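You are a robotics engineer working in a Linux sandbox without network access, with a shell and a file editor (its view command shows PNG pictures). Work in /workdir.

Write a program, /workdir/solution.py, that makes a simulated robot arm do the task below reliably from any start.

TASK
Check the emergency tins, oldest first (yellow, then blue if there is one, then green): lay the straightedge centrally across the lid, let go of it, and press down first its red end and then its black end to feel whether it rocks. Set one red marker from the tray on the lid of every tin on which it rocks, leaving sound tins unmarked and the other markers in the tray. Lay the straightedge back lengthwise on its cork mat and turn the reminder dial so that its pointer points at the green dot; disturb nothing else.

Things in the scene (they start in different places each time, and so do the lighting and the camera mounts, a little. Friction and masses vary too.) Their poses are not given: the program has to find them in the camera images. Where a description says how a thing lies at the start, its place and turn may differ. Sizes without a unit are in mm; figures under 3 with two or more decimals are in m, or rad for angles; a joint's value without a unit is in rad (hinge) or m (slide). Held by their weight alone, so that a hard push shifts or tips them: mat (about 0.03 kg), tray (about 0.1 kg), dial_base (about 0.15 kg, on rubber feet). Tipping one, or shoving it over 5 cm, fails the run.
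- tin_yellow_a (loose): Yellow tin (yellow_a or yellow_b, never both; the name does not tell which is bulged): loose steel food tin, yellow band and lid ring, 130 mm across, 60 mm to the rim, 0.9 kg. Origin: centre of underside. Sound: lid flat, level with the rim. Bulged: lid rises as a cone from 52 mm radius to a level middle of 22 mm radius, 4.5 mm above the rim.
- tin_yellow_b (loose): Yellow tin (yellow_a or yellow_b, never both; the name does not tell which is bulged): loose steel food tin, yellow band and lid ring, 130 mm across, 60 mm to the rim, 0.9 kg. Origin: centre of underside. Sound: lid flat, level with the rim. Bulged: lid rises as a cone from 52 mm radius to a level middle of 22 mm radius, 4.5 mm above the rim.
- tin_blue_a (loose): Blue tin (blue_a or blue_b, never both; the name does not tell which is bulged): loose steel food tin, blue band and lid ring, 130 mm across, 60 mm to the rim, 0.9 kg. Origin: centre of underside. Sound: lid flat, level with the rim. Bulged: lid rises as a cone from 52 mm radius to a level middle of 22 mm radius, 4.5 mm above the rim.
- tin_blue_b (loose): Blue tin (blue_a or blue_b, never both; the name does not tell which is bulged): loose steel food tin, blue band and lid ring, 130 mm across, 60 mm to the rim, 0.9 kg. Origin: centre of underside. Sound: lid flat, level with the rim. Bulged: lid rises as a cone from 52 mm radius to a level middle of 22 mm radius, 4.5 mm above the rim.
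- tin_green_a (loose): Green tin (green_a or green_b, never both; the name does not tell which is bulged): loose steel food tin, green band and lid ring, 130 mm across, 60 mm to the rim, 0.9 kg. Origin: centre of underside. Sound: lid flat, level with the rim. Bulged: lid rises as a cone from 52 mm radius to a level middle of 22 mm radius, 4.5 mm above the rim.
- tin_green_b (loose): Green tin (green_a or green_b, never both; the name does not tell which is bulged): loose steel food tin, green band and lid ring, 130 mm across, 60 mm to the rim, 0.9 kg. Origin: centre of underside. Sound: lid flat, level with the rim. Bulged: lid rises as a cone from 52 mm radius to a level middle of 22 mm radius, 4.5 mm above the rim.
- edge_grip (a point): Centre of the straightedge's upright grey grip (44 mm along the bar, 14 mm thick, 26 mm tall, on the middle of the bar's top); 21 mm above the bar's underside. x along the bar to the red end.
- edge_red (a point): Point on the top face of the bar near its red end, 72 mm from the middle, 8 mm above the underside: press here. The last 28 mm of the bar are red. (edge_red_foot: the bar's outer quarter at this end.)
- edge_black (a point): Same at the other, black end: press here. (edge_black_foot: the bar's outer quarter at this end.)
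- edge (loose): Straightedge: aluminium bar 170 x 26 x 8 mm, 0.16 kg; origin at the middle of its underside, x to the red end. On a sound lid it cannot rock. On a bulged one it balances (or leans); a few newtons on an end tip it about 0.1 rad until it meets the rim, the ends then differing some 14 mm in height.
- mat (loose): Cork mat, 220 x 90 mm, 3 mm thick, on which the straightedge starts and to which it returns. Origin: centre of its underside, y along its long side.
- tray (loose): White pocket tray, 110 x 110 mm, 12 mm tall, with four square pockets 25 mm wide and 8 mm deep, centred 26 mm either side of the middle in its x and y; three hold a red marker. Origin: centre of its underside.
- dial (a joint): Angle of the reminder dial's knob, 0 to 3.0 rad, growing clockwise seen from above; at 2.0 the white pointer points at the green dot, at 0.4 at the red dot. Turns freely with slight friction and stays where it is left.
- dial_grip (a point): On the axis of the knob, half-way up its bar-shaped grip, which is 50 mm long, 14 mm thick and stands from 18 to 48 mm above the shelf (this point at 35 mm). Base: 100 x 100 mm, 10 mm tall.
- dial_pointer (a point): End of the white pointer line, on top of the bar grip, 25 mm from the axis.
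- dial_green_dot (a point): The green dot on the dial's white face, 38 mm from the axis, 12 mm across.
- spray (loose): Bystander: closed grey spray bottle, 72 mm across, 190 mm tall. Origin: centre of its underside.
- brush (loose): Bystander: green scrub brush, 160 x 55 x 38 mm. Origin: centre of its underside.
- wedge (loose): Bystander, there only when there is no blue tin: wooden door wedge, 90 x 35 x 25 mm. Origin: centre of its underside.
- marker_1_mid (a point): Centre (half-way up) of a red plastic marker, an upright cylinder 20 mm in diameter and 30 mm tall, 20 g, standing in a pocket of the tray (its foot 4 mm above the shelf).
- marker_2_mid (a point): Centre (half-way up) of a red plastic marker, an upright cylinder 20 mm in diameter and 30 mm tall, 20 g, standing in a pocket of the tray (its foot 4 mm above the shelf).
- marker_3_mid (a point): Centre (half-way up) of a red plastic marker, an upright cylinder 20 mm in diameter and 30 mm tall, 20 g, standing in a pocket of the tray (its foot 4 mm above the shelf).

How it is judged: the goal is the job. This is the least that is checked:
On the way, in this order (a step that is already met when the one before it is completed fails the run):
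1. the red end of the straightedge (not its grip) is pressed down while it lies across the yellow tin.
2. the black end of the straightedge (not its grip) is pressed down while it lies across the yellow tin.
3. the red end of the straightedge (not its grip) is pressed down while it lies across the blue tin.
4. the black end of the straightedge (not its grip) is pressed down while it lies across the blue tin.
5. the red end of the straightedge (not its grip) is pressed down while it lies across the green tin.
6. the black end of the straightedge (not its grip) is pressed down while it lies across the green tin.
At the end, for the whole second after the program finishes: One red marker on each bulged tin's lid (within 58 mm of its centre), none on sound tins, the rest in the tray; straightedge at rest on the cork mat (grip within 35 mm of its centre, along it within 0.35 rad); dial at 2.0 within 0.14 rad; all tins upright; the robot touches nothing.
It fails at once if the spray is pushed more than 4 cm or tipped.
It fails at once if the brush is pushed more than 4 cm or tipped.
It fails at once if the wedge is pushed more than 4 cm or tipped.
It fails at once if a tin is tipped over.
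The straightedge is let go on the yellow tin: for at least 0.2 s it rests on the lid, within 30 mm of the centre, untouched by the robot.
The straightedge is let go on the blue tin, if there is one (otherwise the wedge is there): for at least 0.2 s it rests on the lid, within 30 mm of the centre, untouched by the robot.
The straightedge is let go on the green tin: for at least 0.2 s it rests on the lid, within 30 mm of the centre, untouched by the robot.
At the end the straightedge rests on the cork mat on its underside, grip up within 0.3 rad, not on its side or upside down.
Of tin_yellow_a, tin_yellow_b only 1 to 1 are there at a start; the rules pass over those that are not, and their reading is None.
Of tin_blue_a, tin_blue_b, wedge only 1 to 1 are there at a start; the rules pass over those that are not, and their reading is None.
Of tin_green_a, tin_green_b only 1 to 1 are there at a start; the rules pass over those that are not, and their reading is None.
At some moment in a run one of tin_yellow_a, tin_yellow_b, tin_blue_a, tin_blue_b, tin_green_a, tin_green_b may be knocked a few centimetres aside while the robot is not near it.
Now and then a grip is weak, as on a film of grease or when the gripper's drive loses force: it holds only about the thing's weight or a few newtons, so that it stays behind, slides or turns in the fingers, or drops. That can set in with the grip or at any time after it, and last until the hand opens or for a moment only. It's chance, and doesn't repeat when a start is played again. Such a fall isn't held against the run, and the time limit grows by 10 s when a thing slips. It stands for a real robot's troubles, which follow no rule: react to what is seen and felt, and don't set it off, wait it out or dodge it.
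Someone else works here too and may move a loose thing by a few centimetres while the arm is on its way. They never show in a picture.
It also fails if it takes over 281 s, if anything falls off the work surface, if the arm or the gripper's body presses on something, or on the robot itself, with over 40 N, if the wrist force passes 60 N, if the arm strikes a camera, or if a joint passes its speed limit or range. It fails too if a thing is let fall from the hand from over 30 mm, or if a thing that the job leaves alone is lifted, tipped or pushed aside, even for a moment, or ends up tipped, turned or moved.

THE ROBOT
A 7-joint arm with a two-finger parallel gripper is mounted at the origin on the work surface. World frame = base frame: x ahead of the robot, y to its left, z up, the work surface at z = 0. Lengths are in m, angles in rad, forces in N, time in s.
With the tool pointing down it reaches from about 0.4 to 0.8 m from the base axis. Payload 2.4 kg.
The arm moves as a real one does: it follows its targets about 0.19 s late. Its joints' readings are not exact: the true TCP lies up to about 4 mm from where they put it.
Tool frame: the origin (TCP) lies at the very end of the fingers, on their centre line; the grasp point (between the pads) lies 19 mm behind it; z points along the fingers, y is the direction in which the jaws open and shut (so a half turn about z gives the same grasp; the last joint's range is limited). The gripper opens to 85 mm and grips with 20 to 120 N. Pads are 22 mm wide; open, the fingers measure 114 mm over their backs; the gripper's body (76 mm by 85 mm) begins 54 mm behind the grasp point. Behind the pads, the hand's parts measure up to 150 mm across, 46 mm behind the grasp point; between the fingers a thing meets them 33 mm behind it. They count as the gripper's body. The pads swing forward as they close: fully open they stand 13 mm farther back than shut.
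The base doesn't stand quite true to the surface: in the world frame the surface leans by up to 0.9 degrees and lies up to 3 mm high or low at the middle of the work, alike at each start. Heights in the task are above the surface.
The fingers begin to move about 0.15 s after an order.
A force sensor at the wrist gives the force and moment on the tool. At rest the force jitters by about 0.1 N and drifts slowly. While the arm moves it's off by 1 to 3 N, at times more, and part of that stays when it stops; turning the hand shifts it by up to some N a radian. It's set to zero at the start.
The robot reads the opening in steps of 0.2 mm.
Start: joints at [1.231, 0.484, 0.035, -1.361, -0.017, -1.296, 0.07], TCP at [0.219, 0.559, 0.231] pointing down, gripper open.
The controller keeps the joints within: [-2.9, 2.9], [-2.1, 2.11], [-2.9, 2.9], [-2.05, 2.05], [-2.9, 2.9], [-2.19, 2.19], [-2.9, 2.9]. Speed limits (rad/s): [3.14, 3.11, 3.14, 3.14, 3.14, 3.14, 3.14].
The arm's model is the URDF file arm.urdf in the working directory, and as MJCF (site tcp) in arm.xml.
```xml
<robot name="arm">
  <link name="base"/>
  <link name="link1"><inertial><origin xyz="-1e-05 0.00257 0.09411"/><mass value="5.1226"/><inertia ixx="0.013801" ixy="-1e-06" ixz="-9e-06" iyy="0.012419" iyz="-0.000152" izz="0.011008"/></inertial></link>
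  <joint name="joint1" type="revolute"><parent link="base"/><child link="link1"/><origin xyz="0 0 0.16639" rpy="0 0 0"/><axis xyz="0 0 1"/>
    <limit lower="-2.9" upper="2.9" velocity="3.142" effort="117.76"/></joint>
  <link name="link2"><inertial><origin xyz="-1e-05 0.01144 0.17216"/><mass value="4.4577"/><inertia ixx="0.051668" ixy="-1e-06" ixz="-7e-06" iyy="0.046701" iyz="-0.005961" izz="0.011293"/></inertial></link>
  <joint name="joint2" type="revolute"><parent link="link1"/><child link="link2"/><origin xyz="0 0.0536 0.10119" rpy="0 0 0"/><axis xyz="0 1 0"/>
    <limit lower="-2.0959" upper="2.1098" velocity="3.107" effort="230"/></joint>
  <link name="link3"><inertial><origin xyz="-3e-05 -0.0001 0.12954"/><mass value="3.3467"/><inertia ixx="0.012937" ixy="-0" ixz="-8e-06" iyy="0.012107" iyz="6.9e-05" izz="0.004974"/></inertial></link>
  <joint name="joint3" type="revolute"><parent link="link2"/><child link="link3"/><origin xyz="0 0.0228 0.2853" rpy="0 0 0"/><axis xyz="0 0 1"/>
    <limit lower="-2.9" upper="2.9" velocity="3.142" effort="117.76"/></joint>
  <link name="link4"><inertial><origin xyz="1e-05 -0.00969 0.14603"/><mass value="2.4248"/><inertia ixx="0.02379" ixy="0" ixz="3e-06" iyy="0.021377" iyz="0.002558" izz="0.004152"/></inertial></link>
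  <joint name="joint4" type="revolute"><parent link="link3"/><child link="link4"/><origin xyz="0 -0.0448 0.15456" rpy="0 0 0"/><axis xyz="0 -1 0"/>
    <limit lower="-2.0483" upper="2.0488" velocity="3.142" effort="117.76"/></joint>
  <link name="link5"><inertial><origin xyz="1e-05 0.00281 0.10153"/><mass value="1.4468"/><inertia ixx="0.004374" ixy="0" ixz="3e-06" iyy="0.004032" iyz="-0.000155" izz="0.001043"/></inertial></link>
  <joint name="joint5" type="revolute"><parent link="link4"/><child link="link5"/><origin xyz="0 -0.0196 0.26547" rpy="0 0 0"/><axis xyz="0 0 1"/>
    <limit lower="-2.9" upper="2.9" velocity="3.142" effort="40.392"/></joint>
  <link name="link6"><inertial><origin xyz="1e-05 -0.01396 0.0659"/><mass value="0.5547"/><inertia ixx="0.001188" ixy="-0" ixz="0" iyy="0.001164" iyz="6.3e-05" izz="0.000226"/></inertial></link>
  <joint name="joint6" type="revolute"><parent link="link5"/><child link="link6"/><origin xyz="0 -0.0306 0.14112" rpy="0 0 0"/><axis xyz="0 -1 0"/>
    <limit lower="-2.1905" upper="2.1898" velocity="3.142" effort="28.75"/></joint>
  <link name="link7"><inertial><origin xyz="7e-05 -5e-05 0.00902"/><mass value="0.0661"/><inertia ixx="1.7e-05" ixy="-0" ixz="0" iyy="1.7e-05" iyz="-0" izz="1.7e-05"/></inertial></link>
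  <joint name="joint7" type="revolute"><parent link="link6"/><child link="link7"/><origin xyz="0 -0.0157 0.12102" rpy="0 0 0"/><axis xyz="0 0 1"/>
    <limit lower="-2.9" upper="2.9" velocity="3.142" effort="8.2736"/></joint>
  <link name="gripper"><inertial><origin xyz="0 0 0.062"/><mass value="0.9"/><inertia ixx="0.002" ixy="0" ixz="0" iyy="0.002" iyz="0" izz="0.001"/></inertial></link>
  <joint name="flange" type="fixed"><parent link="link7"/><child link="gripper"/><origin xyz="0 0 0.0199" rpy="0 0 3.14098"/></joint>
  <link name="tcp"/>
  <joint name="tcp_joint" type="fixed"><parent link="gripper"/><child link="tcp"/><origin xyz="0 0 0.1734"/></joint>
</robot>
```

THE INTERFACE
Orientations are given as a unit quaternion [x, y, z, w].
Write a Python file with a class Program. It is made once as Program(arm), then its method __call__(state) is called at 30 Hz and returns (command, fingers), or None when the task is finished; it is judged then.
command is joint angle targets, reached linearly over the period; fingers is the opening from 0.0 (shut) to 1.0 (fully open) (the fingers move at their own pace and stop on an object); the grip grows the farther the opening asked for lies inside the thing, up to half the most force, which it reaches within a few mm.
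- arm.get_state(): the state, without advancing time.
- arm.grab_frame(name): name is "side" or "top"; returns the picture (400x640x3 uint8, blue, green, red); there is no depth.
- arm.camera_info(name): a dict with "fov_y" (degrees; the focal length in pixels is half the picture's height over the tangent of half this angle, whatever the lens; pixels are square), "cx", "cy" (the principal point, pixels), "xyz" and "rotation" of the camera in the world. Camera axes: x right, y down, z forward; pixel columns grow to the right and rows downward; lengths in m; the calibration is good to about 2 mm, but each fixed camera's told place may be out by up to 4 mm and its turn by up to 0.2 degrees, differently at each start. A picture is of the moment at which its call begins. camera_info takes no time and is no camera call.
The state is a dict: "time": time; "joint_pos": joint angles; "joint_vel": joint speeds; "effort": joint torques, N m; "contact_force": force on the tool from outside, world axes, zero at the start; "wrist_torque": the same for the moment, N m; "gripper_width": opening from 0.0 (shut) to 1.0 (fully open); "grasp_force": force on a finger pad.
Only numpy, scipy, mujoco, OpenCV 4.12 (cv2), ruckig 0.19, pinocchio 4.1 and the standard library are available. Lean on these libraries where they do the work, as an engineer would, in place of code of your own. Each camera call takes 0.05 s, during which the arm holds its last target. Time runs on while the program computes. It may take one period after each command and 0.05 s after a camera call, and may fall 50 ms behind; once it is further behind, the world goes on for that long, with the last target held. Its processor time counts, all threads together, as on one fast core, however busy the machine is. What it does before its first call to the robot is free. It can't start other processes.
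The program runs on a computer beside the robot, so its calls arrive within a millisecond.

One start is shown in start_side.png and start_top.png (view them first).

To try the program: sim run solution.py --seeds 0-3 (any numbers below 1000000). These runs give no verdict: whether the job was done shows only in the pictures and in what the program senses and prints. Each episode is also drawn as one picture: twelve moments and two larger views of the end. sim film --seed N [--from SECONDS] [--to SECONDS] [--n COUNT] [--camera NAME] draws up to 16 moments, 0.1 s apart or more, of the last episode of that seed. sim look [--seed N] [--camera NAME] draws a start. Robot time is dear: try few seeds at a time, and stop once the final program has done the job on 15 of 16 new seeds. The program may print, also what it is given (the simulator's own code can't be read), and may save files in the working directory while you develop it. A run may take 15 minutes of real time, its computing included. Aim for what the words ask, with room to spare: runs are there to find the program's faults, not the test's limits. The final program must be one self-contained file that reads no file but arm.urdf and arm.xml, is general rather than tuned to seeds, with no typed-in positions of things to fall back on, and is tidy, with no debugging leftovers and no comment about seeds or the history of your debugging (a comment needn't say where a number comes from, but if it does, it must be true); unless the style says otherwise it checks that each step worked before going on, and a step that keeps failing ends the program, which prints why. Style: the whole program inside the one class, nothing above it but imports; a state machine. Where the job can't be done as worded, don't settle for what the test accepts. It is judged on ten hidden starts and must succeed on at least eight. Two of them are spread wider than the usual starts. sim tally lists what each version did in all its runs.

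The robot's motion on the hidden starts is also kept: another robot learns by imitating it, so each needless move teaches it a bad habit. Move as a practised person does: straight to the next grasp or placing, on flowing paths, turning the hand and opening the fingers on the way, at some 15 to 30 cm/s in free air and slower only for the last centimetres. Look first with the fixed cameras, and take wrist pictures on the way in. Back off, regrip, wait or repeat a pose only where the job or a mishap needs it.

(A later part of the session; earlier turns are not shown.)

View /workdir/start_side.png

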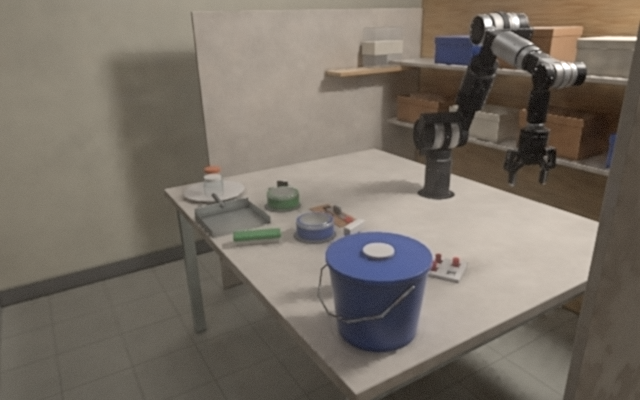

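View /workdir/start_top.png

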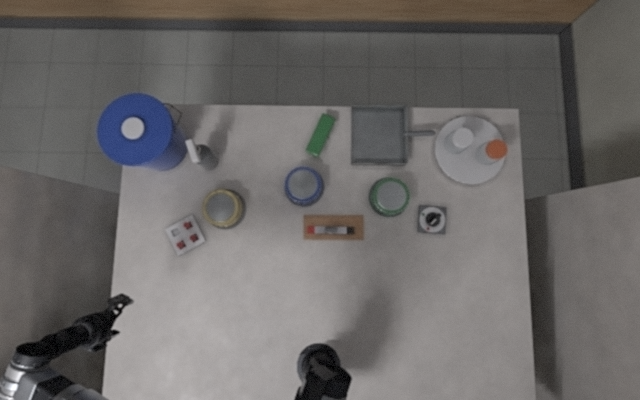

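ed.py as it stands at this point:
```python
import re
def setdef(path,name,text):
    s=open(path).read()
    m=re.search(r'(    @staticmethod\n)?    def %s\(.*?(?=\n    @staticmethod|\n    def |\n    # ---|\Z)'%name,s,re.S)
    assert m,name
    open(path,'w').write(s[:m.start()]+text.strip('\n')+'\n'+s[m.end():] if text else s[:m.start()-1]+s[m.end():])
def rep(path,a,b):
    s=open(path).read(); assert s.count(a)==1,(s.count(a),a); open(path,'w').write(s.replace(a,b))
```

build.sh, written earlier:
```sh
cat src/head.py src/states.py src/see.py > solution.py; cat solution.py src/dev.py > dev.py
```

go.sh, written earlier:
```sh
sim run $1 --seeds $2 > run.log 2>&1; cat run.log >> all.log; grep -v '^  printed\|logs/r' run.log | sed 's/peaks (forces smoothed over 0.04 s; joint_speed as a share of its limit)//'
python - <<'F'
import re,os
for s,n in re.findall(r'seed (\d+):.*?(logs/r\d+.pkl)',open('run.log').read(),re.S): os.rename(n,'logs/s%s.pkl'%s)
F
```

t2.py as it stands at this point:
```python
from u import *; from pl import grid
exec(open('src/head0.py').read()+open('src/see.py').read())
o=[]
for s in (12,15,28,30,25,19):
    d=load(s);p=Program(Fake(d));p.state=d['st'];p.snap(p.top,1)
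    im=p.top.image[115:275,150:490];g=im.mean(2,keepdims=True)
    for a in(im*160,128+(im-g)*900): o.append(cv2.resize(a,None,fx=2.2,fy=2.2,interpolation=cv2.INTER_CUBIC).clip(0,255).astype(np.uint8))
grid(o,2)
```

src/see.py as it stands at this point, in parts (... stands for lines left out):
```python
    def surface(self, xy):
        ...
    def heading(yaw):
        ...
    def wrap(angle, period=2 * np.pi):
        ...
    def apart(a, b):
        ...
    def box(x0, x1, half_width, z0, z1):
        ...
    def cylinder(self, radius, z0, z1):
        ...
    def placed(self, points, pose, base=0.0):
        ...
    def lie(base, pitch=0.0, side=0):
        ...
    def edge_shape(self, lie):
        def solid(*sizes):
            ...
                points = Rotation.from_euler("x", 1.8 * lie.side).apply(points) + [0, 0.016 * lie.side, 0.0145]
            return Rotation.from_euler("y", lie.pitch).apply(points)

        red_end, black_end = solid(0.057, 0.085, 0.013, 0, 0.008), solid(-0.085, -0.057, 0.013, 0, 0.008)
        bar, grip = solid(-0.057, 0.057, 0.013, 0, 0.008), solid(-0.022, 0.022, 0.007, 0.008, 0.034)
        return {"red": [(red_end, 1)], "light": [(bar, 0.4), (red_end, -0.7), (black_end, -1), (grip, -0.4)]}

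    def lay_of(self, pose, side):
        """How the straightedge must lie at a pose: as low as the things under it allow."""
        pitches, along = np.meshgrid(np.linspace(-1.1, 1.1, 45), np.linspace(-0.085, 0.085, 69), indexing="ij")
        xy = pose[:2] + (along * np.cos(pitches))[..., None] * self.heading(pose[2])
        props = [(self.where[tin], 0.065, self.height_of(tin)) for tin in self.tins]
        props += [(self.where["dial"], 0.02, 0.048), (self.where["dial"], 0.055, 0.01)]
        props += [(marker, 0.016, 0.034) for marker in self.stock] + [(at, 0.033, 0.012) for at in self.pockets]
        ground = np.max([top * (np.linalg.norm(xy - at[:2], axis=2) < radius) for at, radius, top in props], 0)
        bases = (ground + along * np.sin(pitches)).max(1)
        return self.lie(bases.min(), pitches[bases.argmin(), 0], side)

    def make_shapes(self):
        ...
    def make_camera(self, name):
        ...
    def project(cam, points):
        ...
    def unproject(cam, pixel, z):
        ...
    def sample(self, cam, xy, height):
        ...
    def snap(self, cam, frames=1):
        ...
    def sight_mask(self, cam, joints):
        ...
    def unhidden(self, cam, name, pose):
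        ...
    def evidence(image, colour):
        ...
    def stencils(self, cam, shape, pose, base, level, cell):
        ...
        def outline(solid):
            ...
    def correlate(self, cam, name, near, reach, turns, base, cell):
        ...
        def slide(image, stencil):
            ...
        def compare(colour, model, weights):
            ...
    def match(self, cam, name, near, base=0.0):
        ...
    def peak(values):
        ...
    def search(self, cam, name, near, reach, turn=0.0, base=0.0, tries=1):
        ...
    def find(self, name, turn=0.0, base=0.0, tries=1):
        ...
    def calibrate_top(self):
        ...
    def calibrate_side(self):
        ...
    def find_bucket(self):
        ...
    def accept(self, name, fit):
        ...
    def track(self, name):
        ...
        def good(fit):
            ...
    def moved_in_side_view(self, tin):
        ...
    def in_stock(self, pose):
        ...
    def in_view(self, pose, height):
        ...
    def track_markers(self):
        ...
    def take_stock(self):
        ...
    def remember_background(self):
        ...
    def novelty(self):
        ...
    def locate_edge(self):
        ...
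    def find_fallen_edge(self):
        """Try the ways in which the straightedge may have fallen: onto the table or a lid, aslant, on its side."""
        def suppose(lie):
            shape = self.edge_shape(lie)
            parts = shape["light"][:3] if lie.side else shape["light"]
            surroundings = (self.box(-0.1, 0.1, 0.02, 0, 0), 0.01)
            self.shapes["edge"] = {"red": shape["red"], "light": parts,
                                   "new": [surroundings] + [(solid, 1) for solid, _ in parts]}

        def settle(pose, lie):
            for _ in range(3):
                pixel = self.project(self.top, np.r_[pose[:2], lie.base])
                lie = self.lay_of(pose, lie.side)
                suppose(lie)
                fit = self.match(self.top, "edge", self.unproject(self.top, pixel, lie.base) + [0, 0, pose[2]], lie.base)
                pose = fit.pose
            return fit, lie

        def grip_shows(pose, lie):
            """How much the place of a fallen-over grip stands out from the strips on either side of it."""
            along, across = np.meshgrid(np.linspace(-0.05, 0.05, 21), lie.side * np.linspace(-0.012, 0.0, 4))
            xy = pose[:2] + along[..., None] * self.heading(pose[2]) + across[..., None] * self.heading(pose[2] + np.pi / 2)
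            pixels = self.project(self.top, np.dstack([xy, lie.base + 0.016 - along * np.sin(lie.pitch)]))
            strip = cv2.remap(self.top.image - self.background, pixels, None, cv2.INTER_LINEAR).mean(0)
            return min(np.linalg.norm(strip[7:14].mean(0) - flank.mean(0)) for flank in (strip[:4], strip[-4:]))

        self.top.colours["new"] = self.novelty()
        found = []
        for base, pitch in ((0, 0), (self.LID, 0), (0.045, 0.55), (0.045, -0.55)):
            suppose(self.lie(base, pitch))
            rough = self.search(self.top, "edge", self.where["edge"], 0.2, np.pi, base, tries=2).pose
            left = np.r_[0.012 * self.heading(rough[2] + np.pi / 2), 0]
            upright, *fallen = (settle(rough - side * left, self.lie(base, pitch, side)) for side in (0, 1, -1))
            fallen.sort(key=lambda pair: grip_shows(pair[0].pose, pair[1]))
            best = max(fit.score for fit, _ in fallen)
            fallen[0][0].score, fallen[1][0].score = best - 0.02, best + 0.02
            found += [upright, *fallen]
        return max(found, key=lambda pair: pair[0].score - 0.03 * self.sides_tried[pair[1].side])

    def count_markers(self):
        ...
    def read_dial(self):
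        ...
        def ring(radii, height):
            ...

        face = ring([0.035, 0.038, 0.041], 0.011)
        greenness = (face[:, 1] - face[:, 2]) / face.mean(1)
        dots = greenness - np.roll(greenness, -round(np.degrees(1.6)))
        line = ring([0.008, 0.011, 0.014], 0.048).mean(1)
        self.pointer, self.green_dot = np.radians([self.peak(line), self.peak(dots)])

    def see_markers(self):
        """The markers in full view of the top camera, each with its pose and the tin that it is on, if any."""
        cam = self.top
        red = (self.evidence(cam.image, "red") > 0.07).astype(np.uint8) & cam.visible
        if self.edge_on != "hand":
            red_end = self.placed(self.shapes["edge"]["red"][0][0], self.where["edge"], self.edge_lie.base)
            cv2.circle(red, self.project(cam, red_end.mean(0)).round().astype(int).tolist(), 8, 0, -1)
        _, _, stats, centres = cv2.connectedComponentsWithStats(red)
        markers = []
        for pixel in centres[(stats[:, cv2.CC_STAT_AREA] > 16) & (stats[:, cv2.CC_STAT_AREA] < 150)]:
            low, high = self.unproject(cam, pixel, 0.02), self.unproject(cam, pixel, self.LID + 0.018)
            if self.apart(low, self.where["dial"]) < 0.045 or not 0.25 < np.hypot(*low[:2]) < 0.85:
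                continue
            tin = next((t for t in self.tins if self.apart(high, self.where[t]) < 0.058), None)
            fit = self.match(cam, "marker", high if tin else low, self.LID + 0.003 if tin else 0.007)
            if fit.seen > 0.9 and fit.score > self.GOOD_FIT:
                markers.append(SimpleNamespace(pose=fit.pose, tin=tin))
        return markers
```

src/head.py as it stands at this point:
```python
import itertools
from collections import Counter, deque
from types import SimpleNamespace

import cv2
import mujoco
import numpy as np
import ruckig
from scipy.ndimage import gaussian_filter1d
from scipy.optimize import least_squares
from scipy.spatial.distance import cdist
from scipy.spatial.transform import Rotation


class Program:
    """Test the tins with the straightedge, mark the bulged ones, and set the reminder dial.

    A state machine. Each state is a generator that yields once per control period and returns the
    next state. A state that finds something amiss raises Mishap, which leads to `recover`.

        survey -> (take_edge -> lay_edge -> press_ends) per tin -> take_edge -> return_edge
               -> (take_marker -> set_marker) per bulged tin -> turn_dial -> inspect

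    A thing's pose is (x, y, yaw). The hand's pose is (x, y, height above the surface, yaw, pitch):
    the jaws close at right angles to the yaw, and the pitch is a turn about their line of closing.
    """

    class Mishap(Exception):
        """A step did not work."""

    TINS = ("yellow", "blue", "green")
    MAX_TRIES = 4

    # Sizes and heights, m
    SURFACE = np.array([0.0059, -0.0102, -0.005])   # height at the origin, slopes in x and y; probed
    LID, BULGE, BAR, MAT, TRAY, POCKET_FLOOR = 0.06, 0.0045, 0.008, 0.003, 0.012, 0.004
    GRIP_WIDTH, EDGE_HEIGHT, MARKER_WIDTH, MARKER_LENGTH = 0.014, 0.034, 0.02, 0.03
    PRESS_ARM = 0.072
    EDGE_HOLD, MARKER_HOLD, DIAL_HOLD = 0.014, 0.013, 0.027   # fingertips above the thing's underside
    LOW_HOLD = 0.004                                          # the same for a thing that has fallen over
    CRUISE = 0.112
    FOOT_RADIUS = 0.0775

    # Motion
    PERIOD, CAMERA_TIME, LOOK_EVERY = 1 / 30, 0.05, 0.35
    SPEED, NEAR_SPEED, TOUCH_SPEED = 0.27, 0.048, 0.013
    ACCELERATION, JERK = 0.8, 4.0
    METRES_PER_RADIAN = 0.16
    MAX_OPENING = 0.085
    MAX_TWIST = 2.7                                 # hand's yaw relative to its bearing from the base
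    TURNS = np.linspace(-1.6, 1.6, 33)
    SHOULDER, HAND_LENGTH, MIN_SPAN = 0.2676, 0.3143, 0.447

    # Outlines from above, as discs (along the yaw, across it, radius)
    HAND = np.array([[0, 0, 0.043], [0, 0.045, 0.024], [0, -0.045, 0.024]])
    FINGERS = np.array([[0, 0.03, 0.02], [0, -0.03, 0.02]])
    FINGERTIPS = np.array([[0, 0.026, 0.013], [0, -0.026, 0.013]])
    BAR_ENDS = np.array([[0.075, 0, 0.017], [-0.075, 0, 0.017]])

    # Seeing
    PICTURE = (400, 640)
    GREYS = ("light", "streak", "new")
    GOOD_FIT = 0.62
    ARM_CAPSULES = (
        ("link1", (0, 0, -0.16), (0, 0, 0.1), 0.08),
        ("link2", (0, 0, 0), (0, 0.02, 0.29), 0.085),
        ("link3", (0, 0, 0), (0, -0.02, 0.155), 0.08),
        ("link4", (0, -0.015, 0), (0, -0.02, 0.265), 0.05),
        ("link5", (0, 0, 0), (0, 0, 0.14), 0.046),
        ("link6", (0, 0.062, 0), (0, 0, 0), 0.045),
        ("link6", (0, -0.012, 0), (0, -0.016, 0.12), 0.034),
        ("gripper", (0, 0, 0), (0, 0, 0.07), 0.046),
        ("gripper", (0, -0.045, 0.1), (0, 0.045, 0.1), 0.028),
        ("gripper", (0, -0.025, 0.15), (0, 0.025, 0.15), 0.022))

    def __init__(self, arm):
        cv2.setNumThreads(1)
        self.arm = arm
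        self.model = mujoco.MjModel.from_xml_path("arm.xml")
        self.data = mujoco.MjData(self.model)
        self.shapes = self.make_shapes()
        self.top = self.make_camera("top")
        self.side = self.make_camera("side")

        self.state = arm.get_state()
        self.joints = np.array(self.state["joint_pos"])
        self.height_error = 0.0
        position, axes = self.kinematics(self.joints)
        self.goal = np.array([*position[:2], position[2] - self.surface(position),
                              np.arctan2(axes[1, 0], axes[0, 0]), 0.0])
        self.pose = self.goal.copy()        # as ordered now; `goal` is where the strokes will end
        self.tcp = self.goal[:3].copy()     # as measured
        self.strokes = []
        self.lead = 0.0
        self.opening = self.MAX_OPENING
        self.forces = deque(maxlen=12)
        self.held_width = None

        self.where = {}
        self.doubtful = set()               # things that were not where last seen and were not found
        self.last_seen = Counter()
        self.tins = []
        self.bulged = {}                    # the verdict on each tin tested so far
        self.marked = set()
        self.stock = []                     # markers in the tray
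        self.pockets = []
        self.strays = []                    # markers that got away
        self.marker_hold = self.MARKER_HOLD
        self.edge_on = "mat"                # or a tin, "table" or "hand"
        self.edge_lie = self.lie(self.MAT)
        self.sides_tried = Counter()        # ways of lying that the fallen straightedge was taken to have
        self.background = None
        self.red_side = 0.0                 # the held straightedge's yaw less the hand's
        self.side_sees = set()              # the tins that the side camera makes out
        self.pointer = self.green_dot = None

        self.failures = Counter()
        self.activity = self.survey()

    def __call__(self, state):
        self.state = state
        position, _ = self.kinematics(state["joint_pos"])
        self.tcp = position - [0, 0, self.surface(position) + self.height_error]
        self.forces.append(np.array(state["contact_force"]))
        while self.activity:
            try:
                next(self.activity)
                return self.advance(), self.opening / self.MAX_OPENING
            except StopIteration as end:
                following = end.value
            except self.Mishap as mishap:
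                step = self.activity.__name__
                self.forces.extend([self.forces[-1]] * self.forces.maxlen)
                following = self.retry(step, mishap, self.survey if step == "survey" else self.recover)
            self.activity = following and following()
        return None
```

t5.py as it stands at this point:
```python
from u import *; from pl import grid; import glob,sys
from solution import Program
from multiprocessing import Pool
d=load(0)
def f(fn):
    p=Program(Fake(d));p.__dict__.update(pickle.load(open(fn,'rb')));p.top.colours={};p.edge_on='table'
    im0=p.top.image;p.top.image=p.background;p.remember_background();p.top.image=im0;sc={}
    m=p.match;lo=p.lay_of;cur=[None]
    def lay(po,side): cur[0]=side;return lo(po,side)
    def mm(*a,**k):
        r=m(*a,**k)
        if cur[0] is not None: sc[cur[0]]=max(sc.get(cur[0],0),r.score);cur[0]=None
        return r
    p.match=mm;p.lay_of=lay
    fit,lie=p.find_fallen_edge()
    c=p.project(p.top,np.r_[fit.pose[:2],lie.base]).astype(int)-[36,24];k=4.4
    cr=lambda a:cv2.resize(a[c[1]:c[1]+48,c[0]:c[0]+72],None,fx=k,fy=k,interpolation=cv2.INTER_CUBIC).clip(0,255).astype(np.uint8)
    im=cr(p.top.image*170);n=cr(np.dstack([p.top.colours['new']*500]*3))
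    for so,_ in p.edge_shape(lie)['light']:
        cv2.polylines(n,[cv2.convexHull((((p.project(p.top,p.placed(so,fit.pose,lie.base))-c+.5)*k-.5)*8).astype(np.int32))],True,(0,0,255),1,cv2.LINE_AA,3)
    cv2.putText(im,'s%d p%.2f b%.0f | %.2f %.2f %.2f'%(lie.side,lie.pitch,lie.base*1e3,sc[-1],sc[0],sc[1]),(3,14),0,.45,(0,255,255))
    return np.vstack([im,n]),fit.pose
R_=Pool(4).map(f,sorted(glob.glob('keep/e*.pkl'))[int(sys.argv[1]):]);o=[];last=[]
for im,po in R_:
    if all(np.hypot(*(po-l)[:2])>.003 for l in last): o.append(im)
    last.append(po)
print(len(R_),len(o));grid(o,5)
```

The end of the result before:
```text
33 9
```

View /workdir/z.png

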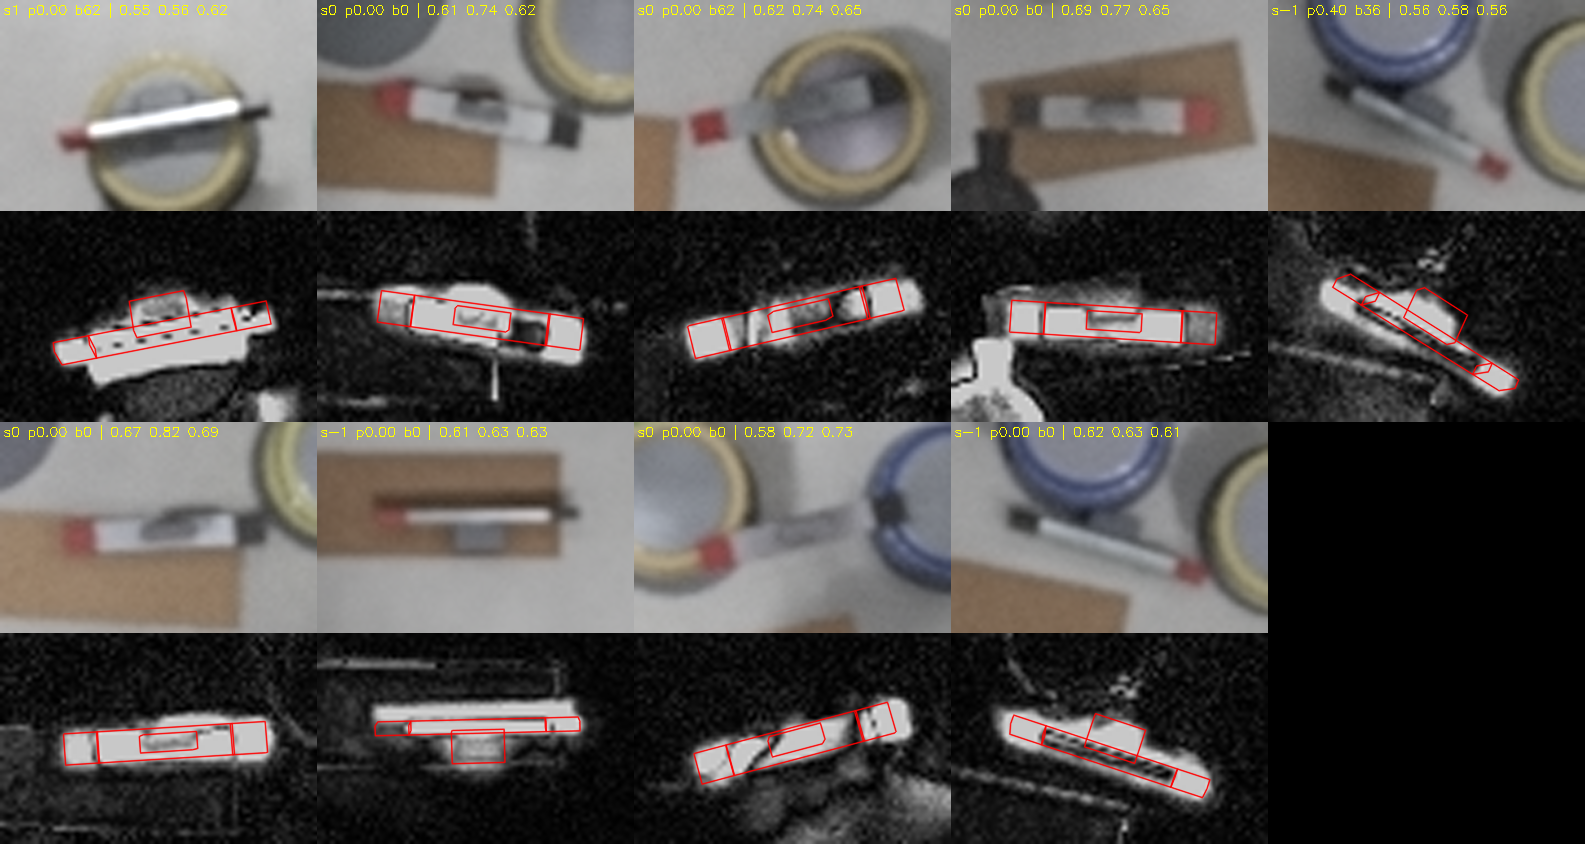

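```bash
cd /workdir; python - <<'E'
from ed import *
P='src/see.py'
rep(P,'''    def lay_of(self, pose, side):
        """How the straightedge must lie at a pose: as low as the things under it allow."""''','''    def lay_of(self, pose, guess):
        """Of the ways in which the straightedge can rest on the things under a pose, the nearest to a guess."""''')
rep(P,'''        xy = pose[:2] + (along * np.cos(pitches))''','''        bar = pose[:2] + 0.012 * guess.side * self.heading(pose[2] + np.pi / 2)
        xy = bar + (along * np.cos(pitches))''')
rep(P,'''        return self.lie(bases.min(), pitches[bases.argmin(), 0], side)''','''        rests = [self.lie(bases[i], pitches[i, 0], guess.side) for i in np.flatnonzero(bases == minimum_filter1d(bases, 5))]
        return min(rests, key=lambda rest: abs(rest.base - guess.base) + 0.06 * abs(rest.pitch - guess.pitch))''')
rep('src/head.py','import gaussian_filter1d','import gaussian_filter1d, minimum_filter1d')
rep(P,'self.lay_of(pose, lie.side)','self.lay_of(pose, lie)')
rep(P,'''                pose = fit.pose
            return fit, lie
''','''                pose = fit.pose
            ends = [self.placed(solid, pose, lie.base).mean(0) for solid, _ in self.shapes["edge"]["light"][1:3]]
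            if any(end[2] < 0.04 and self.lid_at(self.project(self.top, end)) for end in ends):
                fit.score -= 0.1            # that end would be hidden behind a tin
            return fit, lie
''')
rep(P,'''            tin = next((t for t in self.tins if self.apart(high, self.where[t]) < 0.058), None)
''','''            tin = self.lid_at(pixel)
''')
rep(P,'''    def see_markers''','''    def lid_at(self, pixel):
        """The tin whose lid shows at a pixel of the top picture, if any."""
        place = self.unproject(self.top, pixel, self.LID + self.BULGE)
        return next((tin for tin in self.tins if self.apart(place, self.where[tin]) < 0.064), None)

    def see_markers''')
rep(P,'best - 0.02, best + 0.02','best, best + 0.04')
rep(P,'0.03 * self.sides_tried','0.05 * self.sides_tried')
rep('t5.py','cur[0]=side;','cur[0]=side.side;')
E
sh build.sh; python t5.py 0; sh go.sh drop_e.py 4-11
```

View /workdir/z.png

```text
33 9
seed 4: ran (50.37 s, 9.27 s of it while the program computed)
  : {'wrist_N': 32.69, 'joint_speed': 0.65}
    6.4 s, lay_edge: the thing slipped out of the fingers.
      fallen score 0.67
      edge table [ 0.52  -0.114 -5.676] namespace(base=np.float64(0.0), pitch=np.float64(0.0), side=1)
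    15.0 s, take_edge: the fingers closed to 22 mm, not 34 mm.
      fallen score 0.66
      edge table [ 0.517 -0.111 -5.674] namespace(base=np.float64(0.0), pitch=np.float64(0.0), side=0)
    23.6 s, take_edge: the fingers closed to 20 mm, not 14 mm.
      fallen score 0.65
      edge table [ 0.512 -0.101 -5.702] namespace(base=np.float64(0.0), pitch=np.float64(0.0), side=-1)
    32.8 s, right_edge: the straightedge lay on its side.
      34.9 moved yellow [ 0.006 -0.008  0.   ]
      fallen score 0.68
      edge table [ 0.538 -0.142 -5.731] namespace(base=np.float64(0.0), pitch=np.float64(0.0), side=1)
    40.2 s, take_edge: the fingers closed to 22 mm, not 34 mm.
      42.4 moved yellow [-0.002  0.005  0.   ]
      fallen score 0.67
      edge table [ 0.528 -0.122 -5.699] namespace(base=np.float64(0.0), pitch=np.float64(0.0), side=0)
    Giving up: take_edge failed 4 times, lastly because the fingers closed to 7 mm, not 14 mm.
    END dial err 1.666 edge-mat 125.4 mm -0.96 (score 0.64) edge-hand [ 527.4 -121.3] herr 0.0 ['-', '-', '-']
seed 5: ran (106.17 s, 21.31 s of it while the program computed)
  : {'wrist_N': 49.41, 'joint_speed': 0.66}; upsets: ['tin_green_b knocked at 57.9 s']
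    6.7 s, lay_edge: the thing slipped out of the fingers.
      fallen score 0.63
      edge table [ 0.509 -0.088 -5.441] namespace(base=np.float64(0.0), pitch=np.float64(0.0), side=-1)
    15.7 s, right_edge: the straightedge lay on its side.
      fallen score 0.78
      edge table [ 0.535 -0.111 -5.458] namespace(base=np.float64(0.0), pitch=np.float64(0.0), side=0)
      rel yellow 26.8 s z 76.6
    30.2 s, lay_edge: the thing slipped out of the fingers.
      fallen score 0.79
      edge table [ 0.611 -0.093 -5.403] namespace(base=np.float64(0.0), pitch=np.float64(0.0), side=0)
      rel blue 40.8 s z 74.4
    44.0 s, lay_edge: the thing slipped out of the fingers.
      fallen score 0.70
      edge table [ 0.611  0.149 -5.286] namespace(base=np.float64(0.0), pitch=np.float64(0.0), side=-1)
      rel mat 55.2 s z 13.9
      fallen score 0.78
      edge table [ 5.100e-01  3.000e-03 -4.824e+00] namespace(base=np.float64(0.0), pitch=np.float64(0.0), side=-1)
      59.7 moved green [ 0.017 -0.037  0.   ]
    64.5 s, right_edge: the straightedge lay on its side.
      fallen score 0.70
      edge table [ 5.570e-01 -3.000e-03 -4.831e+00] namespace(base=np.float64(0.0), pitch=np.float64(0.0), side=1)
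    73.3 s, take_edge: the fingers closed to 22 mm, not 34 mm.
      fallen score 0.71
      edge table [ 5.410e-01 -1.000e-03 -4.848e+00] namespace(base=np.float64(0.0), pitch=np.float64(0.0), side=-1)
    82.5 s, right_edge: the straightedge lay on its side.
      fallen score 0.56
      edge table [ 0.578 -0.006 -4.877] namespace(base=np.float64(0.0), pitch=np.float64(0.0), side=0)
    91.2 s, lay_edge: the thing slipped out of the fingers.
      fallen score 0.30
    93.2 s, recover: the straightedge is not to be seen.
      fallen score 0.32
    96.5 s, recover: the straightedge is not to be seen.
      fallen score 0.26
    99.7 s, recover: the straightedge is not to be seen.
      fallen score 0.26
    Giving up: recover failed 4 times, lastly because the straightedge is not to be seen.
    END dial err 1.360 edge-mat 72.0 mm -0.29 (score 0.11) edge-hand [ 77.8 -24.3] herr 0.0 ['-', '-', '-']
seed 6: ran (61.55 s, 6.3 s of it while the program computed)
  : {'wrist_N': 17.4, 'joint_speed': 0.42}; upsets: ['tin_yellow_a knocked at 21.0 s']
    6.5 s, lay_edge: the thing slipped out of the fingers.
      fallen score 0.77
      edge table [ 0.569 -0.006 -1.528] namespace(base=np.float64(0.0), pitch=np.float64(0.0), side=0)
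      rel yellow 17.8 s z 74.4
      21.2 moved yellow [0.007 0.028 0.   ]
    21.5 s, lay_edge: the thing slipped out of the fingers.
      23.5 moved yellow [0.007 0.031 0.   ]
      fallen score 0.76
      edge table [ 0.621 -0.152 -0.894] namespace(base=np.float64(0.0), pitch=np.float64(0.0), side=0)
      rel green 32.6 s z 78.8
    36.0 s, return_edge: the thing slipped out of the fingers.
      fallen score 0.74
      edge table [ 0.521 -0.106 -1.086] namespace(base=np.float64(0.0), pitch=np.float64(0.0), side=0)
      rel mat 47.0 s z 14.4
      54.8 moved dial [-0.004  0.001 -0.027]
      edge mat [ 0.507 -0.034 -1.416] namespace(base=0.003, pitch=0.0, side=0)
    54.8 s, inspect: the job is not yet done.
      60.1 moved dial [-0.004  0.002  0.026]
      edge mat [ 0.507 -0.034 -1.421] namespace(base=0.003, pitch=0.0, side=0)
    Done. Marked: none.
    END dial err 0.044 edge-mat 4.7 mm -0.01 (score 0.79) edge-hand [1.5 2.1] herr 0.0 ['-', '-', '-']
seed 7: ran (90.19 s, 15.79 s of it while the program computed)
  : {'wrist_N': 34.84, 'joint_speed': 0.67}; upsets: ['tin_blue_a knocked at 31.2 s']
    6.5 s, lay_edge: the thing slipped out of the fingers.
    6.5 s, recover: the hand met something.
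    6.5 s, recover: the hand met something.
      fallen score 0.76
      edge yellow [ 0.647  0.167 -4.627] namespace(base=np.float64(0.06225), pitch=np.float64(0.0), side=0)
      rel blue 15.6 s z 81.6
    19.3 s, lay_edge: the thing slipped out of the fingers.
      fallen score 0.68
      edge table [ 0.68  -0.036 -4.659] namespace(base=np.float64(0.06225), pitch=np.float64(0.0), side=1)
      rel mat 29.4 s z 10.0
      31.7 moved blue [-0.047 -0.024  0.   ]
      fallen score 0.66
      edge table [ 0.505  0.118 -4.548] namespace(base=np.float64(0.0), pitch=np.float64(0.0), side=1)
    38.9 s, right_edge: the straightedge lay on its side.
      fallen score 0.63
      edge table [ 0.456  0.11  -4.559] namespace(base=np.float64(0.0), pitch=np.float64(0.0), side=-1)
    48.1 s, right_edge: the straightedge lay on its side.
      fallen score 0.63
      edge mat [ 0.488  0.116 -4.648] namespace(base=0.003, pitch=np.float64(0.0), side=0)
    56.4 s, lay_edge: the thing slipped out of the fingers.
      59.0 moved mat [-0.058  0.018 -0.386]
      fallen score 0.75
      edge table [ 0.584  0.063 -4.624] namespace(base=np.float64(0.0), pitch=np.float64(0.0), side=1)
      rel mat 69.7 s z 7.7
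      fallen score 0.56
      edge table [ 0.446  0.13  -4.941] namespace(base=np.float64(0.0), pitch=np.float64(0.0), side=1)
    79.2 s, right_edge: the straightedge lay on its side.
      fallen score 0.56
      edge table [ 0.396  0.142 -4.961] namespace(base=np.float64(0.0), pitch=np.float64(0.0), side=-1)
    Giving up: right_edge failed 4 times, lastly because the straightedge lay on its side.
    END dial err 1.655 edge-mat 37.5 mm -0.03 (score 0.70) edge-hand [-48.8  11.3] herr 0.0 ['-', '-', '-']
seed 8: ran (57.97 s, 4.42 s of it while the program computed)
  : {'wrist_N': 26.59, 'joint_speed': 0.66}; upsets: ['tin_green_b knocked at 16.1 s']
    6.3 s, lay_edge: the thing slipped out of the fingers.
      fallen score 0.81
      edge table [ 0.552 -0.01   4.179] namespace(base=np.float64(0.0), pitch=np.float64(0.0), side=0)
      16.4 moved green [0.005 0.067 0.   ]
      rel yellow 17.4 s z 74.4
      rel blue 21.2 s z 94.1
    21.5 s, lay_edge: the straightedge had shifted in the fingers.
      edge table [0.662 0.03  4.158] namespace(base=0.06225, pitch=0.0, side=0)
      rel blue 28.9 s z 76.7
    32.6 s, lay_edge: the thing slipped out of the fingers.
      fallen score 0.74
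      edge table [0.657 0.259 4.57 ] namespace(base=np.float64(0.0), pitch=np.float64(0.0), side=0)
      rel green 43.5 s z 78.9
      rel mat 49.1 s z 15.3
      edge mat [0.51  0.11  4.495] namespace(base=0.003, pitch=0.0, side=0)
    Done. Marked: none.
    END dial err -0.007 edge-mat 1.0 mm -0.00 (score 0.86) edge-hand [-0.3 -0.5] herr 0.0 ['-', '-', '-']
seed 9: ran (46.55 s, 8.28 s of it while the program computed)
  : {'wrist_N': 16.42, 'joint_speed': 0.7}; upsets: ['tin_green_a knocked at 40.5 s']
    6.2 s, lay_edge: the thing slipped out of the fingers.
      fallen score 0.55
      edge table [ 0.418 -0.02  -4.601] namespace(base=np.float64(0.0), pitch=np.float64(0.0), side=-1)
    15.4 s, right_edge: the straightedge lay on its side.
      fallen score 0.58
      edge table [ 0.464 -0.014 -4.598] namespace(base=np.float64(0.0), pitch=np.float64(0.0), side=1)
    25.7 s, right_edge: the straightedge lay on its side.
      fallen score 0.54
      edge table [ 0.414 -0.022 -4.576] namespace(base=np.float64(0.0), pitch=np.float64(0.0), side=-1)
    34.9 s, right_edge: the straightedge lay on its side.
      fallen score 0.59
      edge table [ 0.462 -0.014 -4.575] namespace(base=np.float64(0.0), pitch=np.float64(0.0), side=1)
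      40.6 moved green [-0.033  0.028  0.   ]
      41.0 moved green [-0.016  0.013  0.   ]
    Giving up: right_edge failed 4 times, lastly because the straightedge lay on its side.
    END dial err 1.364 edge-mat 12.4 mm -0.04 (score 0.45) edge-hand [462.5 -14.6] herr 0.0 ['-', '-', '-']
seed 10: ran (54.58 s, 6.08 s of it while the program computed)
  : {'wrist_N': 19.49, 'joint_speed': 0.42}; upsets: ['tin_yellow_a knocked at 19.8 s']
    7.2 s, lay_edge: the thing slipped out of the fingers.
      fallen score 0.80
      edge table [ 0.567 -0.285 -4.724] namespace(base=np.float64(0.06225), pitch=np.float64(0.0), side=0)
      rel yellow 16.6 s z 76.7
      20.2 moved yellow [ 0.042 -0.008  0.   ]
    20.6 s, lay_edge: the thing slipped out of the fingers.
      fallen score 0.76
      edge table [ 0.605 -0.053 -4.539] namespace(base=np.float64(0.0), pitch=np.float64(0.0), side=0)
      rel green 31.2 s z 79.0
    34.4 s, return_edge: the thing slipped out of the fingers.
      fallen score 0.72
      edge table [ 5.56e-01  1.00e-03 -4.15e+00] namespace(base=np.float64(0.0), pitch=np.float64(0.0), side=0)
      rel mat 45.4 s z 17.5
      edge mat [ 0.48  -0.123 -4.73 ] namespace(base=0.003, pitch=0.0, side=0)
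    Done. Marked: none.
    END dial err 0.038 edge-mat 1.6 mm 0.00 (score 0.84) edge-hand [ 0.1 -0.9] herr 0.0 ['-', '-', '-']
seed 11: ran (97.16 s, 12.97 s of it while the program computed)
  : {'wrist_N': 48.02, 'joint_speed': 0.56}; upsets: ['tin_green_a knocked at 24.0 s']
    6.3 s, lay_edge: the thing slipped out of the fingers.
      fallen score 0.76
      edge table [0.546 0.039 1.27 ] namespace(base=np.float64(0.0), pitch=np.float64(0.0), side=0)
      rel yellow 18.0 s z 71.4
    21.9 s, lay_edge: the thing slipped out of the fingers.
      fallen score 0.67
      edge table [0.495 0.076 1.485] namespace(base=np.float64(0.0), pitch=np.float64(0.0), side=-1)
    31.0 s, right_edge: the straightedge lay on its side.
      33.6 moved mat [-0.004  0.001  0.007]
      fallen score 0.66
      edge table [0.543 0.072 1.496] namespace(base=np.float64(0.0), pitch=np.float64(0.0), side=1)
    40.8 s, right_edge: the straightedge lay on its side.
      43.5 moved mat [0.006 0.    0.006]
      fallen score 0.63
      edge table [0.509 0.076 1.544] namespace(base=np.float64(0.0), pitch=np.float64(0.0), side=0)
      rel blue 52.6 s z 86.2
    54.8 s, take_edge: the fingers closed to 20 mm, not 14 mm.
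      56.5 moved blue [ 0.005 -0.001  0.   ]
      56.5 moved mat [-0.005  0.    -0.   ]
      fallen score 0.57
      edge table [0.507 0.311 1.597] namespace(base=np.float64(0.06), pitch=np.float64(0.0), side=-1)
      rel mat 64.6 s z 5.5
      fallen score 0.70
      edge table [0.53  0.074 1.506] namespace(base=np.float64(0.0), pitch=np.float64(0.0), side=-1)
    75.0 s, right_edge: the straightedge lay on its side.
      fallen score 0.68
      edge table [0.573 0.073 1.559] namespace(base=np.float64(0.0), pitch=np.float64(0.0), side=0)
    85.6 s, lay_edge: lost sight of: green.
    90.0 s, lay_edge: lost sight of: green.
    92.7 s, lay_edge: lost sight of: green.
    Giving up: lay_edge failed 4 times, lastly because lost sight of: green.
    END dial err 1.604 edge-mat 32.1 mm -0.17 (score 0.03) edge-hand [ 29.2 -17.3] herr 0.0 ['-', '-', '-']
seed 4 drawn, picture: /workdir/pics/film_60_4.png
seed 5 drawn, picture: /workdir/pics/film_60_5.png
seed 6 drawn, picture: /workdir/pics/film_60_6.png
seed 7 drawn, picture: /workdir/pics/film_60_7.png
seed 8 drawn, picture: /workdir/pics/film_60_8.png
seed 9 drawn, picture: /workdir/pics/film_60_9.png
seed 10 drawn, picture: /workdir/pics/film_60_10.png
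seed 11 drawn, picture: /workdir/pics/film_60_11.png
8 run
```

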